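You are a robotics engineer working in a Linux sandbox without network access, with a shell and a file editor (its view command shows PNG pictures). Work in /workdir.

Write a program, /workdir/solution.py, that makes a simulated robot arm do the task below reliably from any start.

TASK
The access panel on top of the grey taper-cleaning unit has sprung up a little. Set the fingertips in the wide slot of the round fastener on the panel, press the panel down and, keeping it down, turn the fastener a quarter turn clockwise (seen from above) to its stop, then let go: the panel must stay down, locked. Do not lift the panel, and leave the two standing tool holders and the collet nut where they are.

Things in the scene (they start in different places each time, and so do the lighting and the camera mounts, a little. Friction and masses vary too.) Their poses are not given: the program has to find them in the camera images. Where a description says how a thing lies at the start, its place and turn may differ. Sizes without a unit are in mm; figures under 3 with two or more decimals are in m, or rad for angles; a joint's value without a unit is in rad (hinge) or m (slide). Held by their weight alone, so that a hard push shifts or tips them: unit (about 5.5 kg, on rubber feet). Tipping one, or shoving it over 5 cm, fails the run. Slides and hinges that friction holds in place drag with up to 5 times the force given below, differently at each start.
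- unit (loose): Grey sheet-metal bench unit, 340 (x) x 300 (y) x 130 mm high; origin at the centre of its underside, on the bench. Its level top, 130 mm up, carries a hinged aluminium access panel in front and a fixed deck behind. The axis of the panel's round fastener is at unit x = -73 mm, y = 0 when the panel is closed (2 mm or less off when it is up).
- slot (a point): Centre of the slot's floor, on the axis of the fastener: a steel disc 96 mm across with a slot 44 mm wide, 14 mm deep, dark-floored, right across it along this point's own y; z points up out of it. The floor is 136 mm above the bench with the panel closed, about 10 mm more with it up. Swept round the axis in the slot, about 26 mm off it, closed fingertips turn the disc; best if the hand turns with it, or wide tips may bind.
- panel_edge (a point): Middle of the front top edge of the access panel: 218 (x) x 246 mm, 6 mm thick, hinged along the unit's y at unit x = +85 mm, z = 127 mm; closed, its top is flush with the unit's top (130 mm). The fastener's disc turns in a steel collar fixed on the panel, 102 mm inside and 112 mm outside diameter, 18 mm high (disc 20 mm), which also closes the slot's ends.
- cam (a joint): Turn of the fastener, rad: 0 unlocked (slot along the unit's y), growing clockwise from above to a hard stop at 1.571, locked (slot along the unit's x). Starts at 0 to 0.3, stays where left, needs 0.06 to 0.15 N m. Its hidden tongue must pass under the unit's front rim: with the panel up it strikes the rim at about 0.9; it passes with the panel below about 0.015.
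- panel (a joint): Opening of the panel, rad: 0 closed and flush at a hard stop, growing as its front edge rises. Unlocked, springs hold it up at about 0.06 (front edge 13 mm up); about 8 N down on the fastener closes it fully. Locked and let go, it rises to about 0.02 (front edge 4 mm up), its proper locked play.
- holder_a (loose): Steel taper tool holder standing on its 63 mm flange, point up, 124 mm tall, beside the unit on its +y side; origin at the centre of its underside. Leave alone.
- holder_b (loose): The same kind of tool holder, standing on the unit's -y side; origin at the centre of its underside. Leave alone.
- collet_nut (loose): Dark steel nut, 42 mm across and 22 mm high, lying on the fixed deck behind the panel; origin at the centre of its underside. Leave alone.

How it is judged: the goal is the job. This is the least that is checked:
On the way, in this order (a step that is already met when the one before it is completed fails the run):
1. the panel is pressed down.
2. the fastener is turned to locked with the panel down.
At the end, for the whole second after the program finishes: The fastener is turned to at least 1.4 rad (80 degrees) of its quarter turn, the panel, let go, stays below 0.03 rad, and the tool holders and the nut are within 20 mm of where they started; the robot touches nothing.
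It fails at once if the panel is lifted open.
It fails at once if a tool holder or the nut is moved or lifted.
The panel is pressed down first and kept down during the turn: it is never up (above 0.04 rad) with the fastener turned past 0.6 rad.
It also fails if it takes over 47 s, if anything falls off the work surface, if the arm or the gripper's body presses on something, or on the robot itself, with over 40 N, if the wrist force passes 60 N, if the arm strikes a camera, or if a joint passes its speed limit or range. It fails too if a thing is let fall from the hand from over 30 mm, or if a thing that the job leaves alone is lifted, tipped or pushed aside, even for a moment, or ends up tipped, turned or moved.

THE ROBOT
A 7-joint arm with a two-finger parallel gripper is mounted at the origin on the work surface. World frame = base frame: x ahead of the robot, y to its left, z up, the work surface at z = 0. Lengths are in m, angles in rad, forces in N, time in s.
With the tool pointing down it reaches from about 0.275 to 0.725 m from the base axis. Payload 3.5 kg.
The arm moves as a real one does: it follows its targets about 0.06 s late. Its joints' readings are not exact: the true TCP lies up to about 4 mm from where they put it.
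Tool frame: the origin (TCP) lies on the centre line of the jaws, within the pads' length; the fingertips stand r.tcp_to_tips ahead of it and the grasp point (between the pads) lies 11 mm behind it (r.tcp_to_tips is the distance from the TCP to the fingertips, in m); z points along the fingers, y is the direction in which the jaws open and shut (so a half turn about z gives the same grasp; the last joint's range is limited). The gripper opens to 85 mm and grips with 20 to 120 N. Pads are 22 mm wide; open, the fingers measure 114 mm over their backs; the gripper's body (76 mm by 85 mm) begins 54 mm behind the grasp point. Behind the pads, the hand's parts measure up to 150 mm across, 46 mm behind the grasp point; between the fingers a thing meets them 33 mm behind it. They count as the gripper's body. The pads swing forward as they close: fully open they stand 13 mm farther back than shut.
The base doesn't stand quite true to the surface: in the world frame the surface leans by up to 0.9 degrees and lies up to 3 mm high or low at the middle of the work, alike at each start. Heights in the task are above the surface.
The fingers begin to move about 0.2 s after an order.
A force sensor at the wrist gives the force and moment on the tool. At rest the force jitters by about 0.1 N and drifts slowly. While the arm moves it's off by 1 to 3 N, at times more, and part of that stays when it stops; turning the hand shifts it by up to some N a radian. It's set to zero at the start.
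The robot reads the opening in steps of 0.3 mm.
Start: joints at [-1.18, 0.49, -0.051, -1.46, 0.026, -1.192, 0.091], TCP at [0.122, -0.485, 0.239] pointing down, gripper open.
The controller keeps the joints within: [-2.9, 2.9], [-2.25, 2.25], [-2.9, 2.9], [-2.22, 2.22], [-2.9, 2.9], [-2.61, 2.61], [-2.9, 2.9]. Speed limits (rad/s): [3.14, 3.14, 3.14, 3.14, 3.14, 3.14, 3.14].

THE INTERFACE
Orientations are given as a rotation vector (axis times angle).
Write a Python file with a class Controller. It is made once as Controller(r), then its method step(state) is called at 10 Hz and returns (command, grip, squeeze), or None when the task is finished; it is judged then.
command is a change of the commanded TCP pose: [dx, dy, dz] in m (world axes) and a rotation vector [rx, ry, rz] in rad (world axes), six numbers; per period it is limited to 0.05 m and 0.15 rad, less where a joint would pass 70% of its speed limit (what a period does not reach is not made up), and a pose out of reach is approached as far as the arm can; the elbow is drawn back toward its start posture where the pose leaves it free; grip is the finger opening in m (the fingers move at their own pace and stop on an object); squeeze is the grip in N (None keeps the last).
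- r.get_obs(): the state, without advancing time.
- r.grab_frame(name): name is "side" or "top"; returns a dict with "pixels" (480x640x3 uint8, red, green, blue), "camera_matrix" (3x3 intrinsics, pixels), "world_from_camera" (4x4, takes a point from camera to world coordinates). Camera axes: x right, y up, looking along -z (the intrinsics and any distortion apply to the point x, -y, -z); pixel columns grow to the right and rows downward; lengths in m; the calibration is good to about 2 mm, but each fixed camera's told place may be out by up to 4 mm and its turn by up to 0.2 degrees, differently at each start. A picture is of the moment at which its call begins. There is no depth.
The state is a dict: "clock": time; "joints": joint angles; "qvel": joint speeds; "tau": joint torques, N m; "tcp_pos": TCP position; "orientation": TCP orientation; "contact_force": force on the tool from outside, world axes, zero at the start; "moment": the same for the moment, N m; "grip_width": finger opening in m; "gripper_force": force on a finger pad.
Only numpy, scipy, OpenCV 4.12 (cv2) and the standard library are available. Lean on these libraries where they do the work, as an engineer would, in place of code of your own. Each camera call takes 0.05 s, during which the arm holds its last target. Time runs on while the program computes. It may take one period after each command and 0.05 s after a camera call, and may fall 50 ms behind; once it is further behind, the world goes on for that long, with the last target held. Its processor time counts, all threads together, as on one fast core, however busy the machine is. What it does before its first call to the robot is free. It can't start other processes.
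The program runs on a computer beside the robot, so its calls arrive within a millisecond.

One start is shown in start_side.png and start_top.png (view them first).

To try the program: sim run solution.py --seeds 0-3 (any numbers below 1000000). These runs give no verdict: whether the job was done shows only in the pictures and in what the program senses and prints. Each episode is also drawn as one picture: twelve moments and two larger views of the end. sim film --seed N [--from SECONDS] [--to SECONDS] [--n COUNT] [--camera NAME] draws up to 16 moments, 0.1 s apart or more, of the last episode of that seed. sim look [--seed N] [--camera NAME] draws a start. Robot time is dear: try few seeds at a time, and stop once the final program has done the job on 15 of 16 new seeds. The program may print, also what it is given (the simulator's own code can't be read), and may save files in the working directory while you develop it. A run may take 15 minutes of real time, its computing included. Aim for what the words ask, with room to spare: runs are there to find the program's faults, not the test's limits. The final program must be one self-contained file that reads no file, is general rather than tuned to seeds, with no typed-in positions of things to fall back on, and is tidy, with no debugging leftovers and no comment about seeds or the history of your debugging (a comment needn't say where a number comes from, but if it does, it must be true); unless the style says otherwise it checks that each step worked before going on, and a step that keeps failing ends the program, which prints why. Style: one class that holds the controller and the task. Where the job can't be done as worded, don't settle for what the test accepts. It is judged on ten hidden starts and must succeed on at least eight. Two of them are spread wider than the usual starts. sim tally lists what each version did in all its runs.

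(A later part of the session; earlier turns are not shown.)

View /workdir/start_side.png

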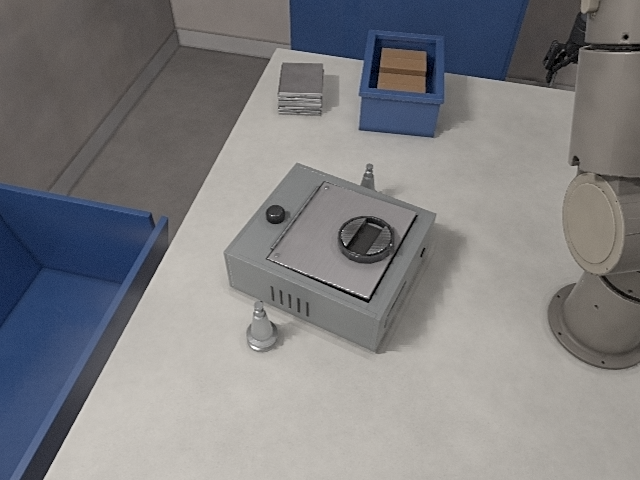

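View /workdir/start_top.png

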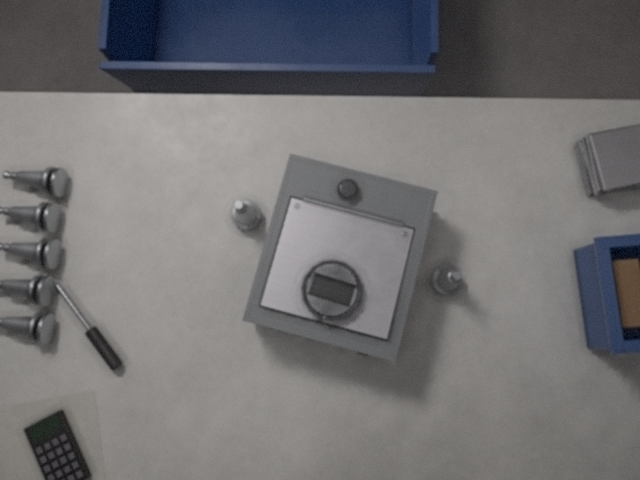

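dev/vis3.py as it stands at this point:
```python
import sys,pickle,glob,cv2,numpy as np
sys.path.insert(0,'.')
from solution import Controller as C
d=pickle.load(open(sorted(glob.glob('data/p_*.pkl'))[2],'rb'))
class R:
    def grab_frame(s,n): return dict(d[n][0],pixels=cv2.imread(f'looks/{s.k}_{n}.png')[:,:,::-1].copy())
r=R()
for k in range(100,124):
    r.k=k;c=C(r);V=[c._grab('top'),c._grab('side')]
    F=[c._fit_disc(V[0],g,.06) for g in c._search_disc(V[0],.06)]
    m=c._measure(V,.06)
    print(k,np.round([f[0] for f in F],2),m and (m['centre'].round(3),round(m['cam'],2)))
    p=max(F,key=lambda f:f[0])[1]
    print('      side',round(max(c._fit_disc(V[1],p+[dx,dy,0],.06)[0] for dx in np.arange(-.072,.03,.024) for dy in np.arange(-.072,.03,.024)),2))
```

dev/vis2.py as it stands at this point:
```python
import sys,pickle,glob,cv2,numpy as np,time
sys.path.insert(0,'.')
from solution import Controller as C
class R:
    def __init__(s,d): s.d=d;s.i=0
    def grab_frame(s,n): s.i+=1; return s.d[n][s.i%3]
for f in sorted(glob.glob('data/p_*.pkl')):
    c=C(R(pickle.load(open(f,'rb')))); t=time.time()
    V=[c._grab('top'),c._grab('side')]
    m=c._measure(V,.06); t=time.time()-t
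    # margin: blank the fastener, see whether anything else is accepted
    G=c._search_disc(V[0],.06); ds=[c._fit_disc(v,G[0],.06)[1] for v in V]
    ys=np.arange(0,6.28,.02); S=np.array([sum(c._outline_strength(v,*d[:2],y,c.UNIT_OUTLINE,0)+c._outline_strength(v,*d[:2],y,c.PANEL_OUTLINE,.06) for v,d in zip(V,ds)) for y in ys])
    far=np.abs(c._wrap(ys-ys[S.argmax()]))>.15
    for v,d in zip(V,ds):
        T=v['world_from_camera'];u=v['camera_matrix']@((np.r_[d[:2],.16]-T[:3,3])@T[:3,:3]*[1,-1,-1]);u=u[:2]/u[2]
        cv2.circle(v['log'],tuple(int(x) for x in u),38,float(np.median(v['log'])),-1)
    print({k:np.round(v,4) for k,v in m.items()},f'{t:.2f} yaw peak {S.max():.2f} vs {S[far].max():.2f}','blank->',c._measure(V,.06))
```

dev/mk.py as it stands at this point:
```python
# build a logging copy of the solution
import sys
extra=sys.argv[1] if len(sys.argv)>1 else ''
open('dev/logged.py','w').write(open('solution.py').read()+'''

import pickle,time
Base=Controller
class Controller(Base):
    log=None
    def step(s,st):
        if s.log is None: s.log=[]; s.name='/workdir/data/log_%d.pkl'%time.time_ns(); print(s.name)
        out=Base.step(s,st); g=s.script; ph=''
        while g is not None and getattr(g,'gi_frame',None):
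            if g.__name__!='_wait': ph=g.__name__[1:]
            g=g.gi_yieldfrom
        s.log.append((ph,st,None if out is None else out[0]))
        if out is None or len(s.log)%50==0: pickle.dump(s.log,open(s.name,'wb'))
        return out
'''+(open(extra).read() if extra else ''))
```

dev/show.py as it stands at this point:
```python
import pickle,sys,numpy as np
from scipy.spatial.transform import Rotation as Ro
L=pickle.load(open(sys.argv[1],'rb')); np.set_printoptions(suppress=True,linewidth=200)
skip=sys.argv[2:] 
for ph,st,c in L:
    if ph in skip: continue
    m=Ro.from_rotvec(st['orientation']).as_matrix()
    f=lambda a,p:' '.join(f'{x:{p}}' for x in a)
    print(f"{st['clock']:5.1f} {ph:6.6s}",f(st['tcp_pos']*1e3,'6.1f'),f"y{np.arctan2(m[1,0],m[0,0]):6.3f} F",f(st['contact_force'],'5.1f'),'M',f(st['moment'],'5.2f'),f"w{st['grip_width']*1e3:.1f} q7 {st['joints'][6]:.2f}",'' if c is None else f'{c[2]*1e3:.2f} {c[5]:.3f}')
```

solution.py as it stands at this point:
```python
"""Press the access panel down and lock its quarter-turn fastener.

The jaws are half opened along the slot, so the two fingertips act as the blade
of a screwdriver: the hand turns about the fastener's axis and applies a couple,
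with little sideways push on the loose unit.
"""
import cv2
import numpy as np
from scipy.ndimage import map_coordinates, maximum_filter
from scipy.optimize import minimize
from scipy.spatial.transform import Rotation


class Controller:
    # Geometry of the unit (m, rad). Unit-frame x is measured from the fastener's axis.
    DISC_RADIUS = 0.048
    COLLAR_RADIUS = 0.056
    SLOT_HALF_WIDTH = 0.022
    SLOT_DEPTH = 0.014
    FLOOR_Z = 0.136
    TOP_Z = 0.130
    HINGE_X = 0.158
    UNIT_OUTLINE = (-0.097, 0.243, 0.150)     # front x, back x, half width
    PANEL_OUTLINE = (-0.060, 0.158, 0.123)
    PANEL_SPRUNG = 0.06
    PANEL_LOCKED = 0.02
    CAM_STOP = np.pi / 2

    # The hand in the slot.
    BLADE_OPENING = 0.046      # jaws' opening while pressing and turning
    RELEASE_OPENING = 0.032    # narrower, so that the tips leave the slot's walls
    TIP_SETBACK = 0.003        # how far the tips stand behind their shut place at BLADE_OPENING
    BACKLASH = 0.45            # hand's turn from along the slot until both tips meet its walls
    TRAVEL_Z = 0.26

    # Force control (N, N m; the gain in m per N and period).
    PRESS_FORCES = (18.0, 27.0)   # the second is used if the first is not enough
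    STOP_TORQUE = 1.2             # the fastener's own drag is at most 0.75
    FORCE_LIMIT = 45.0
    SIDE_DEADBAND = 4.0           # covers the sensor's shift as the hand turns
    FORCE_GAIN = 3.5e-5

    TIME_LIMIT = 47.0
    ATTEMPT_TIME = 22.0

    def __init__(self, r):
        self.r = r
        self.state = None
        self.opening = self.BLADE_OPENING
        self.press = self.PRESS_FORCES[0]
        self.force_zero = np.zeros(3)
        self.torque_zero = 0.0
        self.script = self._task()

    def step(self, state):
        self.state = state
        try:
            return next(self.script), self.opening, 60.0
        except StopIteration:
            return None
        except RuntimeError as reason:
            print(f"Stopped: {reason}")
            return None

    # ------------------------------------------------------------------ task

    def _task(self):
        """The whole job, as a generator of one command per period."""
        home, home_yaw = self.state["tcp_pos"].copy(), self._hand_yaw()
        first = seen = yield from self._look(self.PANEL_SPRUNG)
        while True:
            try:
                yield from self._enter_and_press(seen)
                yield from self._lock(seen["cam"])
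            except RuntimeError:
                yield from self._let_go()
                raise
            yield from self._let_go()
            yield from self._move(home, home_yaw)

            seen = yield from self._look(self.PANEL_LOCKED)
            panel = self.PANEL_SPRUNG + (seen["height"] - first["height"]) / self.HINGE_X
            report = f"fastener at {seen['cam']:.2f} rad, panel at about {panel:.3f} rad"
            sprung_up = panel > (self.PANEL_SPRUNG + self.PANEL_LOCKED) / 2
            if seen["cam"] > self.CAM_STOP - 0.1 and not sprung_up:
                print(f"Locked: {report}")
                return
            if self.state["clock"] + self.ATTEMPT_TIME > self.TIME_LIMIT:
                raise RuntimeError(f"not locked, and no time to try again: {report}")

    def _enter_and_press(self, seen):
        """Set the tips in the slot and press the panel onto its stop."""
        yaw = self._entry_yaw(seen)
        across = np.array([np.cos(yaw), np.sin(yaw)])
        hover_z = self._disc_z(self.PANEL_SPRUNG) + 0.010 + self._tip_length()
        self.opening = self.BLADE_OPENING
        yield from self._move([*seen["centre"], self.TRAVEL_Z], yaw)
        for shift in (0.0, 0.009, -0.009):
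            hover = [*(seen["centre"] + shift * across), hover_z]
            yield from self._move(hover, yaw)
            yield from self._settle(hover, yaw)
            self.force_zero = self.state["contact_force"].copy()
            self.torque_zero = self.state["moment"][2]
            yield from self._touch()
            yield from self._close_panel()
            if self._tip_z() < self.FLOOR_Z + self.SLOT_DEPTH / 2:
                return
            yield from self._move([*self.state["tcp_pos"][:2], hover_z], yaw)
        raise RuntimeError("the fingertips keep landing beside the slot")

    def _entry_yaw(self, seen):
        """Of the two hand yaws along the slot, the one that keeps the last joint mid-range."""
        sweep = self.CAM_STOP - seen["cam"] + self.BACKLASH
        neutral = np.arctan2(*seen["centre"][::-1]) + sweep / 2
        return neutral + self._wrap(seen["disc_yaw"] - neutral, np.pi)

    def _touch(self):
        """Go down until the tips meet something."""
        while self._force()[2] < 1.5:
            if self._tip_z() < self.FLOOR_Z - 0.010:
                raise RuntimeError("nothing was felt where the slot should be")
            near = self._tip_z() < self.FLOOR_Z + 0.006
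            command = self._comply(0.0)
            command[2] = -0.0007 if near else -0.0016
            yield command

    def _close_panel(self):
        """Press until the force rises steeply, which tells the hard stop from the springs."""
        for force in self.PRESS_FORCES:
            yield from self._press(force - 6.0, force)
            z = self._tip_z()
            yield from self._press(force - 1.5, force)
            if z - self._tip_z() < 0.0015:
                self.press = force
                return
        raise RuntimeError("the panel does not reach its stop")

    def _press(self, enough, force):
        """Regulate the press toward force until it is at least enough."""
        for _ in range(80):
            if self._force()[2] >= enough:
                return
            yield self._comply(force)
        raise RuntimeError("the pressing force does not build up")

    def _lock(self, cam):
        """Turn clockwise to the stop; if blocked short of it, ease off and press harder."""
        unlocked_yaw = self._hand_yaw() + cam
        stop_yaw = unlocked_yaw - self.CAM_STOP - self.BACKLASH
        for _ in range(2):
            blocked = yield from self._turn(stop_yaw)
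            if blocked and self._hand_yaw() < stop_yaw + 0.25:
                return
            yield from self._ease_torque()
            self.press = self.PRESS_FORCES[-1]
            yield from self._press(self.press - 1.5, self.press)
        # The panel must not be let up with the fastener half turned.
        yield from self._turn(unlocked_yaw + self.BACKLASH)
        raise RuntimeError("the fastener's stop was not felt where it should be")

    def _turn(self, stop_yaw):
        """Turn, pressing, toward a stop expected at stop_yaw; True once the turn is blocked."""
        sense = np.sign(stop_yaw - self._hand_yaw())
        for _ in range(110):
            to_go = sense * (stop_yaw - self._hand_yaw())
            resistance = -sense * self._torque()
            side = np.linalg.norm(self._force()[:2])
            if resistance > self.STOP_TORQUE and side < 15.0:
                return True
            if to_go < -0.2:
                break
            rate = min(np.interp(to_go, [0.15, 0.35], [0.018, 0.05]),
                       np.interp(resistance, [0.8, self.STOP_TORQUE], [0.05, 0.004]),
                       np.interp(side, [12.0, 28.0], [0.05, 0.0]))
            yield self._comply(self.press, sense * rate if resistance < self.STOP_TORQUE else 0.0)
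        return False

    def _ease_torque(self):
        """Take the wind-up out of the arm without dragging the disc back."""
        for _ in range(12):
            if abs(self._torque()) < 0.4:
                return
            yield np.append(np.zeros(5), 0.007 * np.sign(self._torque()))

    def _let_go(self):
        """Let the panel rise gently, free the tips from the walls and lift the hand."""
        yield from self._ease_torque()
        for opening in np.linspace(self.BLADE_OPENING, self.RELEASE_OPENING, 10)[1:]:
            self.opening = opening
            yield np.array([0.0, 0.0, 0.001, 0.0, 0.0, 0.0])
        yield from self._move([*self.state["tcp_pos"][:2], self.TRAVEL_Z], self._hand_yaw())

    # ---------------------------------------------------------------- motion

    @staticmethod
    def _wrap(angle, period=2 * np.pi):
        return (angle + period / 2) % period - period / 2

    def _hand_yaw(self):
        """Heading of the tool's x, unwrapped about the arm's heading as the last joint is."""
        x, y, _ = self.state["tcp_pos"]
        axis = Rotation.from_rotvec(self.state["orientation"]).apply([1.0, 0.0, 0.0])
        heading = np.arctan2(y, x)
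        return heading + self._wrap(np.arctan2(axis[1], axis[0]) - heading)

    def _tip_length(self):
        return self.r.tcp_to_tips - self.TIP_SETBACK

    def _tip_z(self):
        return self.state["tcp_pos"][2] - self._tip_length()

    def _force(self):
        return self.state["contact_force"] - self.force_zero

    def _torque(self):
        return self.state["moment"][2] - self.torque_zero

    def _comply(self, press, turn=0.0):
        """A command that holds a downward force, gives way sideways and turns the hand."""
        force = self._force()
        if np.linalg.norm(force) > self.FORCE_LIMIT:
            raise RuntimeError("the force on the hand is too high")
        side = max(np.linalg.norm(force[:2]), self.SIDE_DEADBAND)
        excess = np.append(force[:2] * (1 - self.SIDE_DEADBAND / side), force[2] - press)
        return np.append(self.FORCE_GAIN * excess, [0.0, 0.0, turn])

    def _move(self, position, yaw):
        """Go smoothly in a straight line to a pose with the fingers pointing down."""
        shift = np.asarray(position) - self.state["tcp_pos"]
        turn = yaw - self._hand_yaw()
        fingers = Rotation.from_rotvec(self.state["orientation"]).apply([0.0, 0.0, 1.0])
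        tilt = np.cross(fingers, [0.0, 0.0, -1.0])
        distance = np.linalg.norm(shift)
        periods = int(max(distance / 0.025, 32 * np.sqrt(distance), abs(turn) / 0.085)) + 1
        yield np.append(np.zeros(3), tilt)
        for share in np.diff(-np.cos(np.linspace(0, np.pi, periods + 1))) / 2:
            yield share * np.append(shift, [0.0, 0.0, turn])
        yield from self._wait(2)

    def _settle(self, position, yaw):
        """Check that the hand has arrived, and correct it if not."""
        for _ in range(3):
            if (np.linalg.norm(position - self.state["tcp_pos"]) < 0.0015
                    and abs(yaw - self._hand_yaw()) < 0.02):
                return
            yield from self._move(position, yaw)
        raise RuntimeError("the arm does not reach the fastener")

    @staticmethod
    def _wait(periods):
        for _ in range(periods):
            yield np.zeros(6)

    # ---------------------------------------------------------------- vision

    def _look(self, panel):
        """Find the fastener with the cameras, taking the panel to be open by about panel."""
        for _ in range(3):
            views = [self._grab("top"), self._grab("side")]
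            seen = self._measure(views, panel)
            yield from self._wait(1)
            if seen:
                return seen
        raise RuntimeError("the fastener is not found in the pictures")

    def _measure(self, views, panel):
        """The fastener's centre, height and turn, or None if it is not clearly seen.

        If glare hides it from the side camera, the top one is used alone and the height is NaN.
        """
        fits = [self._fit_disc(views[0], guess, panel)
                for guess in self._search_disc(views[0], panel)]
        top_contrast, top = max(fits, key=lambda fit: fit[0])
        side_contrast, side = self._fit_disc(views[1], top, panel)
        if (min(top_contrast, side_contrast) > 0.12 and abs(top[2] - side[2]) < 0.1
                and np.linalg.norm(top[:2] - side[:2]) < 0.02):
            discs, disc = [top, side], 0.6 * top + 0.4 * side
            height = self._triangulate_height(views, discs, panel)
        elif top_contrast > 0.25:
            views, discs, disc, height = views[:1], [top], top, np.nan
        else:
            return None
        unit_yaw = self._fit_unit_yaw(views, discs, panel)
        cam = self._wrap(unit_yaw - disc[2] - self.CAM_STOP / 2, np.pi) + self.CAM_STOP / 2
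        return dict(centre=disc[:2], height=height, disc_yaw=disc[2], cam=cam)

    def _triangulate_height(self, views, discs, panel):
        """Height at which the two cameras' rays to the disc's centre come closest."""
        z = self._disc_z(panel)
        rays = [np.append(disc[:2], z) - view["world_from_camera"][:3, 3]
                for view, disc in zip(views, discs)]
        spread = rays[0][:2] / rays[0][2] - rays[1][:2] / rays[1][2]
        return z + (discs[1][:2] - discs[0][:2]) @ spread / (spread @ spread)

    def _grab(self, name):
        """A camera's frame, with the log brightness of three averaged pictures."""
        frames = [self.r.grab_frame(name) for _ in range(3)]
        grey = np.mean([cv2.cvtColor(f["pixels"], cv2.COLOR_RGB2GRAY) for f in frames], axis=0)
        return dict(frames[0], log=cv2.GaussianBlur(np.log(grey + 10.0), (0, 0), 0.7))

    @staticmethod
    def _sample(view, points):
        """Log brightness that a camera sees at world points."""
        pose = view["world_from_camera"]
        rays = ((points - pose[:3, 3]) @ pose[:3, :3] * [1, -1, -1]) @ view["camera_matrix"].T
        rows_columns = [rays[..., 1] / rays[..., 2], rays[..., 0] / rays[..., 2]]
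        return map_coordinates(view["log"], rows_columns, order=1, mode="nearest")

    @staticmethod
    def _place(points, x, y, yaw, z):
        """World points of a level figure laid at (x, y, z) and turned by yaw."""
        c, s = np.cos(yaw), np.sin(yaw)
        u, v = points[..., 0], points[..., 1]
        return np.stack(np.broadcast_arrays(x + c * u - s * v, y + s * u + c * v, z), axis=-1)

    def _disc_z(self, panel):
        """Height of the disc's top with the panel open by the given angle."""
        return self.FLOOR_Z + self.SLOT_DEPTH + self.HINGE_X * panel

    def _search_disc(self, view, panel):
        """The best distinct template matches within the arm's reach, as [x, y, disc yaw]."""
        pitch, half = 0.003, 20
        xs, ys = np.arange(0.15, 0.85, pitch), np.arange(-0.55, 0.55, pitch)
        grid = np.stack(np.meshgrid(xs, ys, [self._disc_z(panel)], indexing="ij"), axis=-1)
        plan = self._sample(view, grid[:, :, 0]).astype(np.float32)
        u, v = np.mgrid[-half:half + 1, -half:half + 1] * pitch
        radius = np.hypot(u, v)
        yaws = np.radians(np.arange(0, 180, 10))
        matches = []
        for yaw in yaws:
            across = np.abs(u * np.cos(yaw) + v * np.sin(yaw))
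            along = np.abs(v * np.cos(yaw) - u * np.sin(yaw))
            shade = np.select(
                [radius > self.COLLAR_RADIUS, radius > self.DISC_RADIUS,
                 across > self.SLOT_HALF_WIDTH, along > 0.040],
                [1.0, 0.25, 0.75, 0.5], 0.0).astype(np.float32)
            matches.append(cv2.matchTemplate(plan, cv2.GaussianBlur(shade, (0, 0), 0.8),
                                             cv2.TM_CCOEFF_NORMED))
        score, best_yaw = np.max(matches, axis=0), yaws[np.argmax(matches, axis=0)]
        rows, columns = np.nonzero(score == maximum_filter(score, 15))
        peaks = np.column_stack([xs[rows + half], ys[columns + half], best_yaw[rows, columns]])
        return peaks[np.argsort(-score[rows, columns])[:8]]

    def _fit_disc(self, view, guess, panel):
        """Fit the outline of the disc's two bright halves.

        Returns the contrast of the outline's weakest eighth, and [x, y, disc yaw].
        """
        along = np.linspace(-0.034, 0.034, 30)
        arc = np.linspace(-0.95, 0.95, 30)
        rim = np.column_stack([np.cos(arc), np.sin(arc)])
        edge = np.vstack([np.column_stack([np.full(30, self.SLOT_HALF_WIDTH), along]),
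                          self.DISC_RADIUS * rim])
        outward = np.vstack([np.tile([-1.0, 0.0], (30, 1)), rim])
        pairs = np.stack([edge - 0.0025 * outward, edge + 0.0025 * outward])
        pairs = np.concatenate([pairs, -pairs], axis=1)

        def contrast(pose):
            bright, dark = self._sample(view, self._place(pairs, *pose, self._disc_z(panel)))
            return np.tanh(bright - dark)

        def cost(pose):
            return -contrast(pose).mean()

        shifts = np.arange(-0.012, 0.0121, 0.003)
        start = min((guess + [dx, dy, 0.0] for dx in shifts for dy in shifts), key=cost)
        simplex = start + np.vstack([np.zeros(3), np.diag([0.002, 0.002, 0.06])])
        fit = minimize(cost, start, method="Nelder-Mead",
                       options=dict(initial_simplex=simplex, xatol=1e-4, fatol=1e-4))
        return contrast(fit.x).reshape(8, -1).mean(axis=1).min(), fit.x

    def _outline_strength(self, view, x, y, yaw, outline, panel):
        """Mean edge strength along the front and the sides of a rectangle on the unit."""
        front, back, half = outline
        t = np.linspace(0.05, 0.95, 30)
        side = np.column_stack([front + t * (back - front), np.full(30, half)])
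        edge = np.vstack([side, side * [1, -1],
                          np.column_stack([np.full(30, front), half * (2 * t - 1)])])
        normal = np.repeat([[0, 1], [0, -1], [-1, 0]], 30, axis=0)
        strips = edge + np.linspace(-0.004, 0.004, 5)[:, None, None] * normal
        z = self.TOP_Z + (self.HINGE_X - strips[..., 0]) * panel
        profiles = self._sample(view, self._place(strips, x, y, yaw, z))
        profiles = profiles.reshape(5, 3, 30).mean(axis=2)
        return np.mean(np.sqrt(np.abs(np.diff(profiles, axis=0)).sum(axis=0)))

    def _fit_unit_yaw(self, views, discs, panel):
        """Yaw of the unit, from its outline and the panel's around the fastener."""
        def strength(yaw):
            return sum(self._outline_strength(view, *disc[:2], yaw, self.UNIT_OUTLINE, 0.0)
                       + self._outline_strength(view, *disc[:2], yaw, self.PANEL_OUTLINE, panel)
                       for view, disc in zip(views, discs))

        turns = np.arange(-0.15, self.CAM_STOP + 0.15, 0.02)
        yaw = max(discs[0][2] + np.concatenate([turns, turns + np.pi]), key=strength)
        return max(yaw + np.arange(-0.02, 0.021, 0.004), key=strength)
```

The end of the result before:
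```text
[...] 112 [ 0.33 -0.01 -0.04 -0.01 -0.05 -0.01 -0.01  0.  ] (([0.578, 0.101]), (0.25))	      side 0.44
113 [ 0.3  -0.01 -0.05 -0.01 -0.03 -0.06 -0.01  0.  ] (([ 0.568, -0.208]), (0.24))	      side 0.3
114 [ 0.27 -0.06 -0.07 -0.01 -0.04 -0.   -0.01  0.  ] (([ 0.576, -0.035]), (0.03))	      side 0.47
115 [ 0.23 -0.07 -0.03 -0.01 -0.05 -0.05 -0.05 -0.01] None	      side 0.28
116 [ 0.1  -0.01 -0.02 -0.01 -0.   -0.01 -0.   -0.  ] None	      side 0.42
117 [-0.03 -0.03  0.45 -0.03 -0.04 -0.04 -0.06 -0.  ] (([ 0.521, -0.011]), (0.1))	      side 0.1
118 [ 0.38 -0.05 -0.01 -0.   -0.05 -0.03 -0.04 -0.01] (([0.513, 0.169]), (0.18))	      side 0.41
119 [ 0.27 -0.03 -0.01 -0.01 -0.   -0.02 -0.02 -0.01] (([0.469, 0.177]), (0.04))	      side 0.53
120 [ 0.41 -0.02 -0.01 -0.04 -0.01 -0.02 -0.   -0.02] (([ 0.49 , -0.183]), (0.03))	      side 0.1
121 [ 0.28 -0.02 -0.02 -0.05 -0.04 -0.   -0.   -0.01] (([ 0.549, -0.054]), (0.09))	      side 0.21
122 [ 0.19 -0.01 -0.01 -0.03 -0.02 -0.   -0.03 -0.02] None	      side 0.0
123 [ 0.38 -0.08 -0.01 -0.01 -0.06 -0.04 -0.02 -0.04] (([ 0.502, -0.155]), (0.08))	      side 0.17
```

```bash
cd /workdir; python3 - <<'E'
s=open('solution.py').read()
s=s.replace("Returns the contrast of the outline's weakest eighth, and [x, y, disc yaw].","Returns the lower quartile of the contrast along the outline, which clutter that\n        matches only a part of it fails, and [x, y, disc yaw].")
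s=s.replace("return contrast(fit.x).reshape(8, -1).mean(axis=1).min(), fit.x","return np.percentile(contrast(fit.x), 25), fit.x")
s=s.replace('''        side_contrast, side = self._fit_disc(views[1], top, panel)
        if (min(top_contrast, side_contrast) > 0.12 and abs''','''        if top_contrast < self.MIN_CONTRAST:
            return None
        side_contrast, side = self._fit_disc(views[1], top, panel)
        if (side_contrast > self.MIN_CONTRAST and abs''')
s=s.replace('''        elif top_contrast > 0.25:
            views, discs, disc, height = views[:1], [top], top, np.nan
        else:
            return None
''','''        else:
            views, discs, disc, height = views[:1], [top], top, np.nan
''')
s=s.replace("    TIME_LIMIT = 47.0","    MIN_CONTRAST = 0.08        # step in log brightness across the disc's outline\n    TIME_LIMIT = 47.0")
open('solution.py','w').write(s)
E
python3 dev/vis3.py | paste - - | sed 's/np.float64//;s/array//';  python3 dev/vis2.py | sed 's/np.float64//g'
```

```text
100 [ 0.38 -0.    0.    0.   -0.03 -0.02  0.   -0.01] (([0.516, 0.141]), (0.15))	      side 0.39
101 [ 0.38 -0.01 -0.01 -0.04 -0.   -0.02 -0.04 -0.01] (([0.558, 0.005]), (0.1))	      side 0.66
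102 [ 0.32 -0.02 -0.02 -0.   -0.    0.    0.   -0.01] (([0.526, 0.013]), (0.05))	      side 0.12
103 [ 0.27 -0.   -0.    0.   -0.03 -0.01 -0.   -0.  ] (([ 0.465, -0.201]), (0.0))	      side 0.23
104 [ 0.27 -0.01  0.   -0.04 -0.01 -0.01  0.   -0.05] (([0.473, 0.2  ]), (0.09))	      side 0.52
105 [ 0.33 -0.01 -0.   -0.    0.   -0.03 -0.01 -0.01] (([0.53 , 0.121]), (0.14))	      side 0.45
106 [ 0.44 -0.01 -0.   -0.02  0.   -0.    0.   -0.01] (([ 0.5  , -0.167]), (0.11))	      side 0.27
107 [ 0.56 -0.   -0.01  0.01 -0.01 -0.01 -0.   -0.  ] (([0.517, 0.09 ]), (0.09))	      side 0.52
108 [ 0.39 -0.   -0.01 -0.    0.   -0.    0.   -0.  ] (([0.462, 0.093]), (0.08))	      side 0.56
109 [ 0.38 -0.01 -0.01 -0.    0.   -0.01 -0.   -0.01] (([0.557, 0.037]), (0.07))	      side 0.51
110 [ 0.37 -0.02 -0.   -0.   -0.01 -0.01 -0.   -0.  ] (([ 0.56 , -0.042]), (0.22))	      side 0.22
111 [ 0.47 -0.01 -0.02 -0.01 -0.    0.   -0.   -0.02] (([ 0.569, -0.106]), (0.19))	      side 0.6
112 [ 0.36 -0.   -0.01 -0.   -0.02 -0.   -0.   -0.  ] (([0.578, 0.101]), (0.25))	      side 0.5
113 [ 0.39  0.   -0.03 -0.   -0.   -0.01  0.    0.  ] (([ 0.568, -0.208]), (0.24))	      side 0.32
114 [ 0.33 -0.   -0.03 -0.   -0.   -0.   -0.    0.  ] (([ 0.576, -0.035]), (0.03))	      side 0.55
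115 [ 0.38 -0.02 -0.   -0.01  0.   -0.01 -0.   -0.  ] (([ 0.518, -0.03 ]), (0.25))	      side 0.41
116 [ 0.26 -0.    0.    0.01 -0.01 -0.    0.    0.  ] (([0.56 , 0.146]), (0.22))	      side 0.5
117 [-0.01 -0.02  0.49 -0.01 -0.01 -0.02 -0.   -0.  ] (([ 0.522, -0.008]), (0.09))	      side 0.24
118 [ 0.49  0.   -0.    0.    0.01 -0.01 -0.01  0.  ] (([0.513, 0.169]), (0.18))	      side 0.57
119 [ 0.33 -0.01 -0.    0.   -0.   -0.01 -0.01  0.  ] (([0.469, 0.177]), (0.04))	      side 0.64
120 [ 0.53 -0.   -0.    0.   -0.   -0.01  0.   -0.  ] (([ 0.49 , -0.183]), (0.03))	      side 0.32
121 [ 0.39 -0.01 -0.01 -0.   -0.    0.    0.   -0.01] (([ 0.549, -0.054]), (0.09))	      side 0.42
122 [ 0.22 -0.01 -0.   -0.03 -0.    0.   -0.   -0.01] (([0.549, 0.027]), (0.18))	      side 0.17
123 [ 0.41 -0.06 -0.   -0.    0.04 -0.02  0.   -0.01] (([ 0.502, -0.155]), (0.08))	      side 0.3
{'centre': array([0.5383, 0.0667]), 'height': (0.1677), 'disc_yaw': (-0.0417), 'cam': (0.1289)} 1.02 yaw peak 2.33 vs 1.39 blank-> None
{'centre': array([ 0.4984, -0.0533]), 'height': (0.1577), 'disc_yaw': (2.7947), 'cam': (0.1606)} 0.99 yaw peak 2.35 vs 1.45 blank-> None
{'centre': array([0.4976, 0.0321]), 'height': (0.1631), 'disc_yaw': (2.4317), 'cam': (0.2761)} 1.04 yaw peak 2.19 vs 1.41 blank-> None
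{'centre': array([0.502 , 0.0326]), 'height': (0.1558), 'disc_yaw': (2.2989), 'cam': (0.2072)} 0.97 yaw peak 1.98 vs 1.36 blank-> None
{'centre': array([ 0.5256, -0.0868]), 'height': (0.159), 'disc_yaw': (2.6546), 'cam': (0.2009)} 1.09 yaw peak 2.29 vs 1.39 blank-> None
{'centre': array([0.4681, 0.1172]), 'height': (0.1583), 'disc_yaw': (0.0413), 'cam': (0.1468)} 0.97 yaw peak 2.40 vs 1.51 blank-> None
{'centre': array([0.4748, 0.0507]), 'height': (0.1555), 'disc_yaw': (2.5929), 'cam': (0.242)} 0.92 yaw peak 2.40 vs 1.51 blank-> None
{'centre': array([0.5242, 0.0179]), 'height': (0.1586), 'disc_yaw': (-0.0563), 'cam': (0.0592)} 0.89 yaw peak 2.49 vs 1.60 blank-> None
{'centre': array([0.4773, 0.081 ]), 'height': (0.1629), 'disc_yaw': (0.1732), 'cam': (0.171)} 0.96 yaw peak 2.59 vs 1.57 blank-> None
{'centre': array([ 0.5431, -0.0378]), 'height': (0.1524), 'disc_yaw': (0.5596), 'cam': (0.215)} 0.88 yaw peak 1.97 vs 1.25 blank-> None
{'centre': array([0.5215, 0.0319]), 'height': (0.1549), 'disc_yaw': (2.5427), 'cam': (0.2244)} 0.95 yaw peak 2.09 vs 1.26 blank-> None
{'centre': array([ 0.4768, -0.0057]), 'height': (0.1607), 'disc_yaw': (2.5248), 'cam': (0.1532)} 1.02 yaw peak 2.34 vs 1.37 blank-> None
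```

```bash
cd /workdir; python3 - <<'E'
s=open('solution.py').read()
s=s.replace("""Returns the lower quartile of the contrast along the outline, which clutter that
        matches only a part of it fails, and [x, y, disc yaw].""","""Returns the lower quartile of the contrast along the outline (near zero for clutter
        that matches only a part of it) and [x, y, disc yaw].""")
open('solution.py','w').write(s)
E
sim run solution.py --seeds 200-203; sim run solution.py --seeds 204-207
```

```text
seed 200: ran (21.48 s, 0.48 s of it while the program computed)
  peaks (forces smoothed over 0.04 s; joint_speed as a share of its limit): {'wrist_N': 26.13, 'joint_speed': 0.46}
  printed:
    Locked: fastener at 1.57 rad, panel at about 0.016 rad
seed 201: ran (20.22 s, 0.42 s of it while the program computed)
  peaks (forces smoothed over 0.04 s; joint_speed as a share of its limit): {'wrist_N': 24.85, 'joint_speed': 0.41}
  printed:
    Locked: fastener at 1.57 rad, panel at about 0.022 rad
seed 202: ran (19.9 s, 0.5 s of it while the program computed)
  peaks (forces smoothed over 0.04 s; joint_speed as a share of its limit): {'wrist_N': 25.72, 'joint_speed': 0.39}
  printed:
    Locked: fastener at 1.57 rad, panel at about 0.026 rad
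seed 203: ran (23.46 s, 0.36 s of it while the program computed)
  peaks (forces smoothed over 0.04 s; joint_speed as a share of its limit): {'wrist_N': 28.22, 'joint_speed': 0.34}
  printed:
    Locked: fastener at 1.56 rad, panel at about 0.025 rad
seed 200 drawn, picture: /workdir/pics/film_25_200.png
seed 201 drawn, picture: /workdir/pics/film_25_201.png
seed 202 drawn, picture: /workdir/pics/film_25_202.png
seed 203 drawn, picture: /workdir/pics/film_25_203.png
4 run
seed 204: ran (21.64 s, 0.34 s of it while the program computed)
  peaks (forces smoothed over 0.04 s; joint_speed as a share of its limit): {'wrist_N': 21.85, 'joint_speed': 0.48}
  printed:
    Locked: fastener at 1.55 rad, panel at about 0.024 rad
seed 205: ran (20.14 s, 0.34 s of it while the program computed)
  peaks (forces smoothed over 0.04 s; joint_speed as a share of its limit): {'wrist_N': 24.37, 'joint_speed': 0.5}
  printed:
    Locked: fastener at 1.57 rad, panel at about 0.027 rad
seed 206: ran (20.42 s, 0.42 s of it while the program computed)
  peaks (forces smoothed over 0.04 s; joint_speed as a share of its limit): {'wrist_N': 25.55, 'joint_speed': 0.43}
  printed:
    Locked: fastener at 1.56 rad, panel at about 0.024 rad
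seed 207: ran (20.25 s, 0.45 s of it while the program computed)
  peaks (forces smoothed over 0.04 s; joint_speed as a share of its limit): {'wrist_N': 24.79, 'joint_speed': 0.44}
  printed:
    Locked: fastener at 1.56 rad, panel at about 0.027 rad
seed 204 drawn, picture: /workdir/pics/film_29_204.png
seed 205 drawn, picture: /workdir/pics/film_29_205.png
seed 206 drawn, picture: /workdir/pics/film_29_206.png
seed 207 drawn, picture: /workdir/pics/film_29_207.png
4 run
```

```bash
cd /workdir; sim run solution.py --seeds 208-211 | grep -v drawn; sim run solution.py --seeds 212-215 | grep -v drawn; sim tally; python3 - <<'E'
import cv2,glob,numpy as np
ims=[]
for k in range(200,216):
    im=cv2.imread(glob.glob(f'pics/film_*_{k}.png')[0])
    t=np.hstack([im[760:1080,130:470],im[760:1080,740:1080]]); cv2.putText(t,str(k),(5,20),0,.7,(0,255,255),2); ims.append(t)
ims+= [ims[0]*0]*2
cv2.imwrite('pics/ends.png',np.vstack([np.hstack(ims[i:i+3]) for i in range(0,18,3)]))
E
```

View /workdir/pics/ends.png

```text
seed 208: ran (21.11 s, 0.41 s of it while the program computed)
  peaks (forces smoothed over 0.04 s; joint_speed as a share of its limit): {'wrist_N': 23.26, 'joint_speed': 0.42}
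  printed:
    Locked: fastener at 1.57 rad, panel at about 0.016 rad
seed 209: ran (20.64 s, 0.44 s of it while the program computed)
  peaks (forces smoothed over 0.04 s; joint_speed as a share of its limit): {'wrist_N': 21.73, 'joint_speed': 0.47}
  printed:
    Locked: fastener at 1.57 rad, panel at about 0.026 rad
seed 210: ran (20.61 s, 0.41 s of it while the program computed)
  peaks (forces smoothed over 0.04 s; joint_speed as a share of its limit): {'wrist_N': 21.64, 'joint_speed': 0.51}
  printed:
    Locked: fastener at 1.57 rad, panel at about 0.034 rad
seed 211: ran (19.83 s, 0.43 s of it while the program computed)
  peaks (forces smoothed over 0.04 s; joint_speed as a share of its limit): {'wrist_N': 23.43, 'joint_speed': 0.32}
  printed:
    Locked: fastener at 1.56 rad, panel at about 0.022 rad
4 run
seed 212: ran (19.98 s, 0.38 s of it while the program computed)
  peaks (forces smoothed over 0.04 s; joint_speed as a share of its limit): {'wrist_N': 26.33, 'joint_speed': 0.37}
  printed:
    Locked: fastener at 1.57 rad, panel at about 0.019 rad
seed 213: ran (21.85 s, 0.45 s of it while the program computed)
  peaks (forces smoothed over 0.04 s; joint_speed as a share of its limit): {'wrist_N': 27.49, 'joint_speed': 0.5}
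  printed:
    Locked: fastener at 1.57 rad, panel at about 0.034 rad
seed 214: ran (20.59 s, 0.39 s of it while the program computed)
  peaks (forces smoothed over 0.04 s; joint_speed as a share of its limit): {'wrist_N': 22.58, 'joint_speed': 0.31}
  printed:
    Locked: fastener at 1.57 rad, panel at about 0.020 rad
seed 215: ran (20.22 s, 0.42 s of it while the program computed)
  peaks (forces smoothed over 0.04 s; joint_speed as a share of its limit): {'wrist_N': 28.71, 'joint_speed': 0.4}
  printed:
    Locked: fastener at 1.57 rad, panel at about 0.020 rad
4 run
version 1, dev/probe.py: 2 runs, on seeds 0-1; peak wrist force 0 N, highest fall 0 mm, largest shift of a thing to be left alone 0 mm
version 2, dev/probe.py: 10 runs, on seeds 2-11; peak wrist force 0 N, highest fall 0 mm, largest shift of a thing to be left alone 0 mm
version 3, dev/exp1.py: 1 runs, on seeds 0; peak wrist force 28 N, highest fall 0 mm, largest shift of a thing to be left alone 0 mm
version 4, dev/logged.py: 2 runs, on seeds 1-2; peak wrist force 27 N, highest fall 0 mm, largest shift of a thing to be left alone 0 mm
version 5, dev/logged.py: 1 runs, on seeds 3; peak wrist force 22 N, highest fall 0 mm, largest shift of a thing to be left alone 0 mm
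version 6, dev/logged.py: 1 runs, on seeds 4; peak wrist force 18 N, highest fall 0 mm, largest shift of a thing to be left alone 0 mm
version 7, dev/logged.py: 1 runs, on seeds 4; peak wrist force 18 N, highest fall 0 mm, largest shift of a thing to be left alone 0 mm
version 8, dev/logged.py: 3 runs, on seeds 5-7; peak wrist force 27 N, highest fall 0 mm, largest shift of a thing to be left alone 0 mm
version 9, solution.py as it stands: 16 runs, on seeds 200-215; peak wrist force 29 N, highest fall 0 mm, largest shift of a thing to be left alone 0 mm
```

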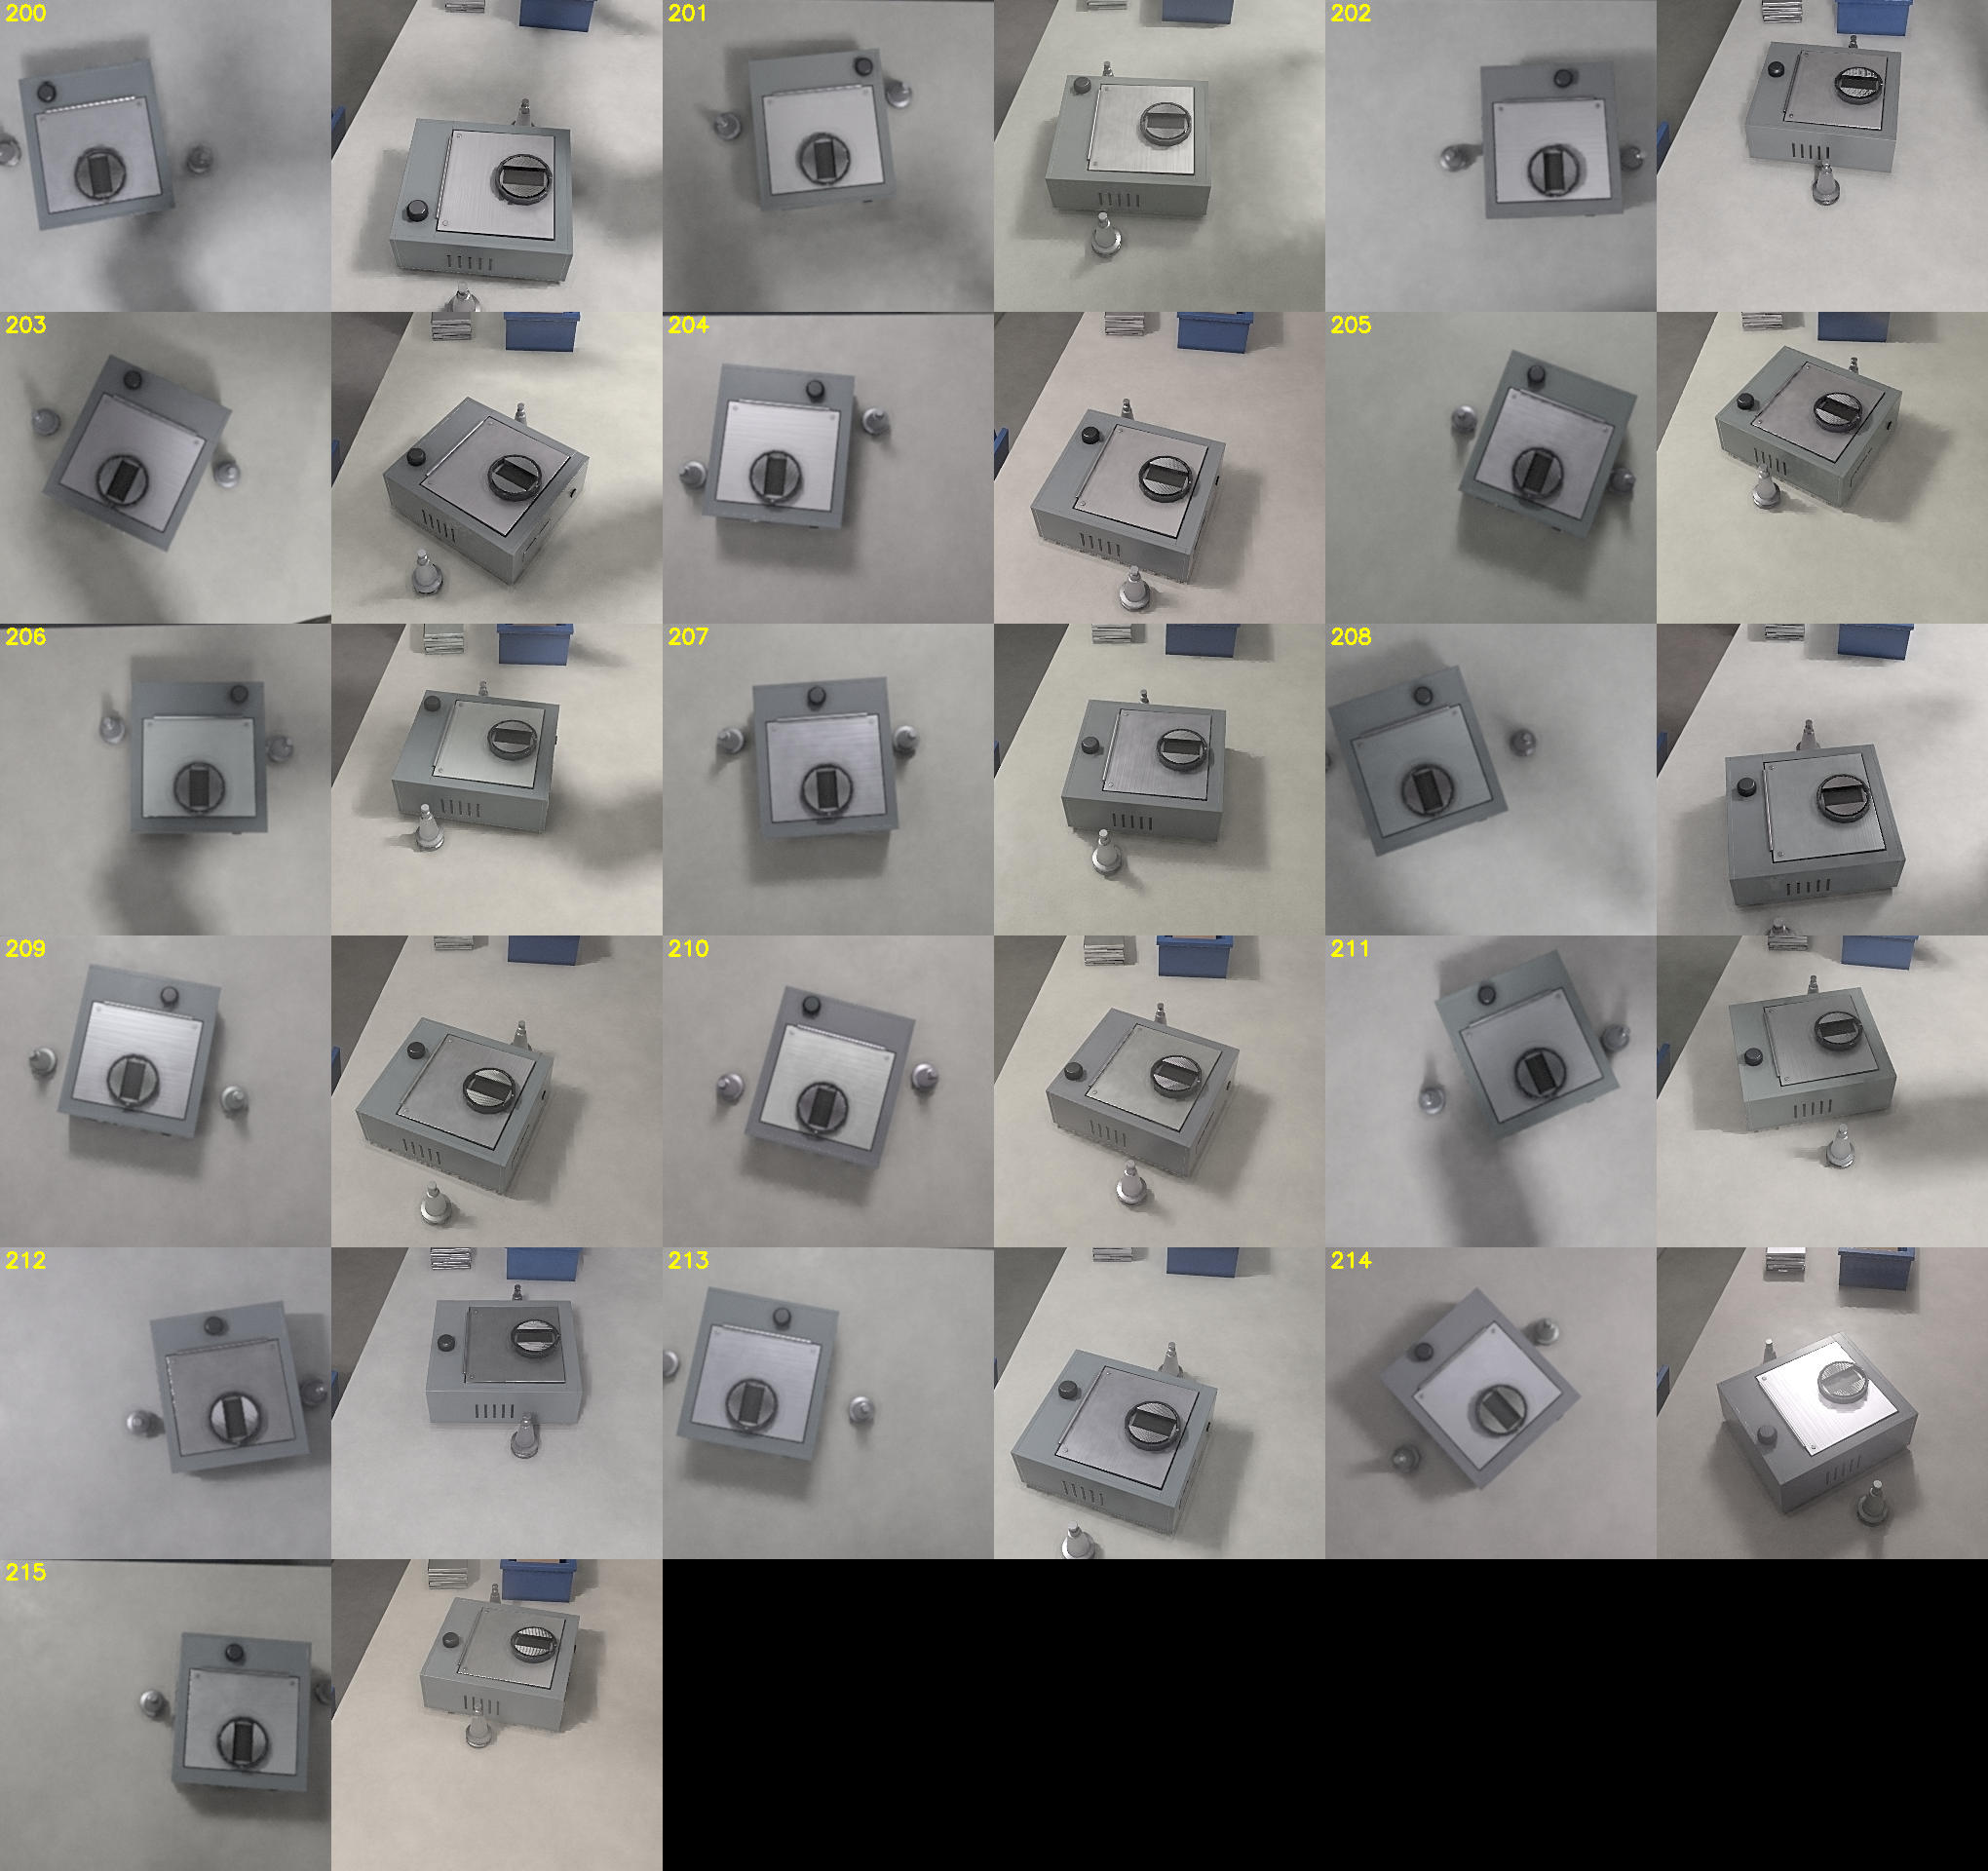

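```bash
cd /workdir; python3 dev/mk.py; sim run dev/logged.py --seeds 210 | grep -v drawn; sim run dev/logged.py --seeds 213 | grep -v drawn; for f in $(ls data/log_*|tail -2); do python3 dev/show.py $f | grep -m2 -B1 press; python3 dev/show.py $f | grep -B1 -A2 let_go | head -13; echo; done; rm -rf __pycache__
```

```text
seed 210: ran (20.52 s, 0.33 s of it while the program computed)
  peaks (forces smoothed over 0.04 s; joint_speed as a share of its limit): {'wrist_N': 21.64, 'joint_speed': 0.51}
  printed:
    /workdir/data/log_1799222107836371765.pkl
    Locked: fastener at 1.57 rad, panel at about 0.034 rad
1 run
seed 213: ran (21.85 s, 0.45 s of it while the program computed)
  peaks (forces smoothed over 0.04 s; joint_speed as a share of its limit): {'wrist_N': 27.49, 'joint_speed': 0.5}
  printed:
    /workdir/data/log_1799222154692575642.pkl
    Locked: fastener at 1.57 rad, panel at about 0.034 rad
1 run
  6.4 touch   490.8   18.1  149.9 y-0.389 F  -0.4  -0.2   0.4 M  0.01  0.01  0.01 w46.0 q7 0.54 -1.60 0.000
  6.5 press   490.8   18.2  148.4 y-0.389 F  -0.9   0.5   1.7 M  0.11  0.01  0.02 w46.0 q7 0.54 -0.57 0.000
  6.6 press   490.6   18.2  146.9 y-0.389 F   0.6   0.6   2.2 M  0.18 -0.17 -0.00 w46.0 q7 0.53 -0.56 0.000
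 13.4 ease_t  489.9   19.2  141.0 y-2.295 F   5.5   1.7  17.2 M  0.82 -0.81  0.48 w46.0 q7 2.31 0.00 0.007
 13.5 let_go  489.9   19.3  141.0 y-2.290 F   5.4   2.2  17.2 M  0.89 -0.86  0.24 w46.0 q7 2.31 1.00 0.000
 13.6 let_go  489.9   19.3  141.1 y-2.287 F   6.8   1.7  12.1 M  0.73 -1.18  0.07 w46.0 q7 2.31 1.00 0.000
 13.7 let_go  489.9   19.3  141.4 y-2.287 F   7.4   1.4   4.7 M  0.50 -1.41  0.04 w46.0 q7 2.31 1.00 0.000
 13.8 let_go  489.2   19.5  142.0 y-2.289 F   5.4   2.3   5.0 M  0.66 -0.95 -0.11 w44.3 q7 2.31 1.00 0.000
 13.9 let_go  488.5   19.7  142.8 y-2.289 F   3.3   3.0   4.9 M  0.75 -0.58 -0.12 w43.0 q7 2.32 1.00 0.000
 14.0 let_go  487.9   19.7  143.6 y-2.289 F   2.3   3.1   4.6 M  0.83 -0.37 -0.11 w41.4 q7 2.32 1.00 0.000
 14.1 let_go  487.2   19.1  144.8 y-2.289 F   1.1   2.9   4.2 M  0.77 -0.19 -0.09 w39.8 q7 2.32 1.00 0.000
 14.2 let_go  486.7   18.6  145.8 y-2.288 F   1.5   2.6  -3.1 M  0.70 -0.31  0.07 w38.1 q7 2.33 1.00 0.000
 14.3 let_go  486.7   18.3  146.9 y-2.289 F   1.1   1.8  -2.4 M  0.57 -0.18  0.03 w36.5 q7 2.33 1.00 0.000
 14.4 move    486.7   18.0  148.2 y-2.290 F   0.7   1.5  -2.3 M  0.48 -0.10  0.02 w35.2 q7 2.33 0.00 0.000
 14.5 move    486.8   17.6  149.3 y-2.290 F   0.3   0.7  -1.1 M  0.30  0.00  0.00 w33.6 q7 2.33 2.26 0.000

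  6.9 touch   519.5  167.0  151.2 y-0.242 F  -0.7  -1.1   0.6 M  0.00  0.06  0.02 w46.0 q7 0.70 -1.60 0.000
  7.0 press   519.4  167.1  149.7 y-0.241 F  -1.7  -0.9   2.5 M  0.04  0.32  0.04 w46.0 q7 0.70 -0.56 0.000
  7.1 press   519.2  167.1  148.3 y-0.241 F  -1.8  -0.9   2.3 M  0.12  0.33  0.04 w46.0 q7 0.69 -0.57 0.000
 14.2 ease_t  521.9  164.8  142.3 y-2.168 F   3.6  -3.6  17.4 M -0.68 -0.35  0.58 w46.0 q7 2.49 0.00 0.007
 14.3 let_go  521.9  164.9  142.3 y-2.163 F   3.7  -3.6  17.6 M -0.60 -0.37  0.34 w46.0 q7 2.49 1.00 0.000
 14.4 let_go  521.9  164.9  142.4 y-2.160 F   4.8  -3.5  13.3 M -0.65 -0.68  0.19 w46.0 q7 2.49 1.00 0.000
 14.5 let_go  521.9  165.0  142.6 y-2.159 F   6.3  -4.1   5.1 M -0.83 -1.06  0.17 w46.0 q7 2.49 1.00 0.000
 14.6 let_go  521.3  165.3  143.1 y-2.161 F   4.1  -3.1   5.1 M -0.62 -0.68  0.02 w44.3 q7 2.50 1.00 0.000
 14.7 let_go  520.7  165.7  143.8 y-2.160 F   2.5  -2.1   5.2 M -0.42 -0.38  0.02 w43.0 q7 2.50 1.00 0.000
 14.8 let_go  520.2  166.1  144.6 y-2.160 F   1.3  -1.1   4.7 M -0.20 -0.08  0.03 w41.4 q7 2.50 1.00 0.000
 14.9 let_go  519.6  166.5  145.5 y-2.160 F   1.2   0.3   4.0 M  0.07 -0.11 -0.01 w39.8 q7 2.51 1.00 0.000
 15.0 let_go  519.0  166.8  146.6 y-2.160 F   0.7   1.7   3.6 M  0.41 -0.08 -0.03 w38.1 q7 2.51 1.00 0.000
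 15.1 let_go  518.2  166.1  147.5 y-2.160 F   0.1   0.3  -0.2 M  0.00  0.02  0.01 w36.5 q7 2.51 1.00 0.000
 15.2 move    518.2  165.3  148.7 y-2.160 F   0.3   0.1  -0.1 M  0.00  0.00  0.00 w35.2 q7 2.51 0.00 0.000
 15.3 move    518.3  165.6  149.7 y-2.160 F   0.5   0.4   0.4 M  0.01  0.00  0.01 w33.6 q7 2.51 2.25 0.000

Traceback (most recent call last):
  File "/workdir/dev/show.py", line 9, in <module>
    print(f"{st['clock']:5.1f} {ph:6.6s}",f(st['tcp_pos']*1e3,'6.1f'),f"y{np.arctan2(m[1,0],m[0,0]):6.3f} F",f(st['contact_force'],'5.1f'),'M',f(st['moment'],'5.2f'),f"w{st['grip_width']*1e3:.1f} q7 {st['joints'][6]:.2f}",'' if c is None else f'{c[2]*1e3:.2f} {c[5]:.3f}')
    ~~~~~^^^^^^^^^^^^^^^^^^^^^^^^^^^^^^^^^^^^^^^^^^^^^^^^^^^^^^^^^^^^^^^^^^^^^^^^^^^^^^^^^^^^^^^^^^^^^^^^^^^^^^^^^^^^^^^^^^^^^^^^^^^^^^^^^^^^^^^^^^^^^^^^^^^^^^^^^^^^^^^^^^^^^^^^^^^^^^^^^^^^^^^^^^^^^^^^^^^^^^^^^^^^^^^^^^^^^^^^^^^^^^^^^^^^^^^^^^^^^^^^^^^^^^^^^^^^^^^^^^^^^^^
BrokenPipeError: [Errno 32] Broken pipe
Traceback (most recent call last):
  File "/workdir/dev/show.py", line 9, in <module>
    print(f"{st['clock']:5.1f} {ph:6.6s}",f(st['tcp_pos']*1e3,'6.1f'),f"y{np.arctan2(m[1,0],m[0,0]):6.3f} F",f(st['contact_force'],'5.1f'),'M',f(st['moment'],'5.2f'),f"w{st['grip_width']*1e3:.1f} q7 {st['joints'][6]:.2f}",'' if c is None else f'{c[2]*1e3:.2f} {c[5]:.3f}')
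    ~~~~~^^^^^^^^^^^^^^^^^^^^^^^^^^^^^^^^^^^^^^^^^^^^^^^^^^^^^^^^^^^^^^^^^^^^^^^^^^^^^^^^^^^^^^^^^^^^^^^^^^^^^^^^^^^^^^^^^^^^^^^^^^^^^^^^^^^^^^^^^^^^^^^^^^^^^^^^^^^^^^^^^^^^^^^^^^^^^^^^^^^^^^^^^^^^^^^^^^^^^^^^^^^^^^^^^^^^^^^^^^^^^^^^^^^^^^^^^^^^^^^^^^^^^^^^^^^^^^^^^^^^^^^
BrokenPipeError: [Errno 32] Broken pipe
```

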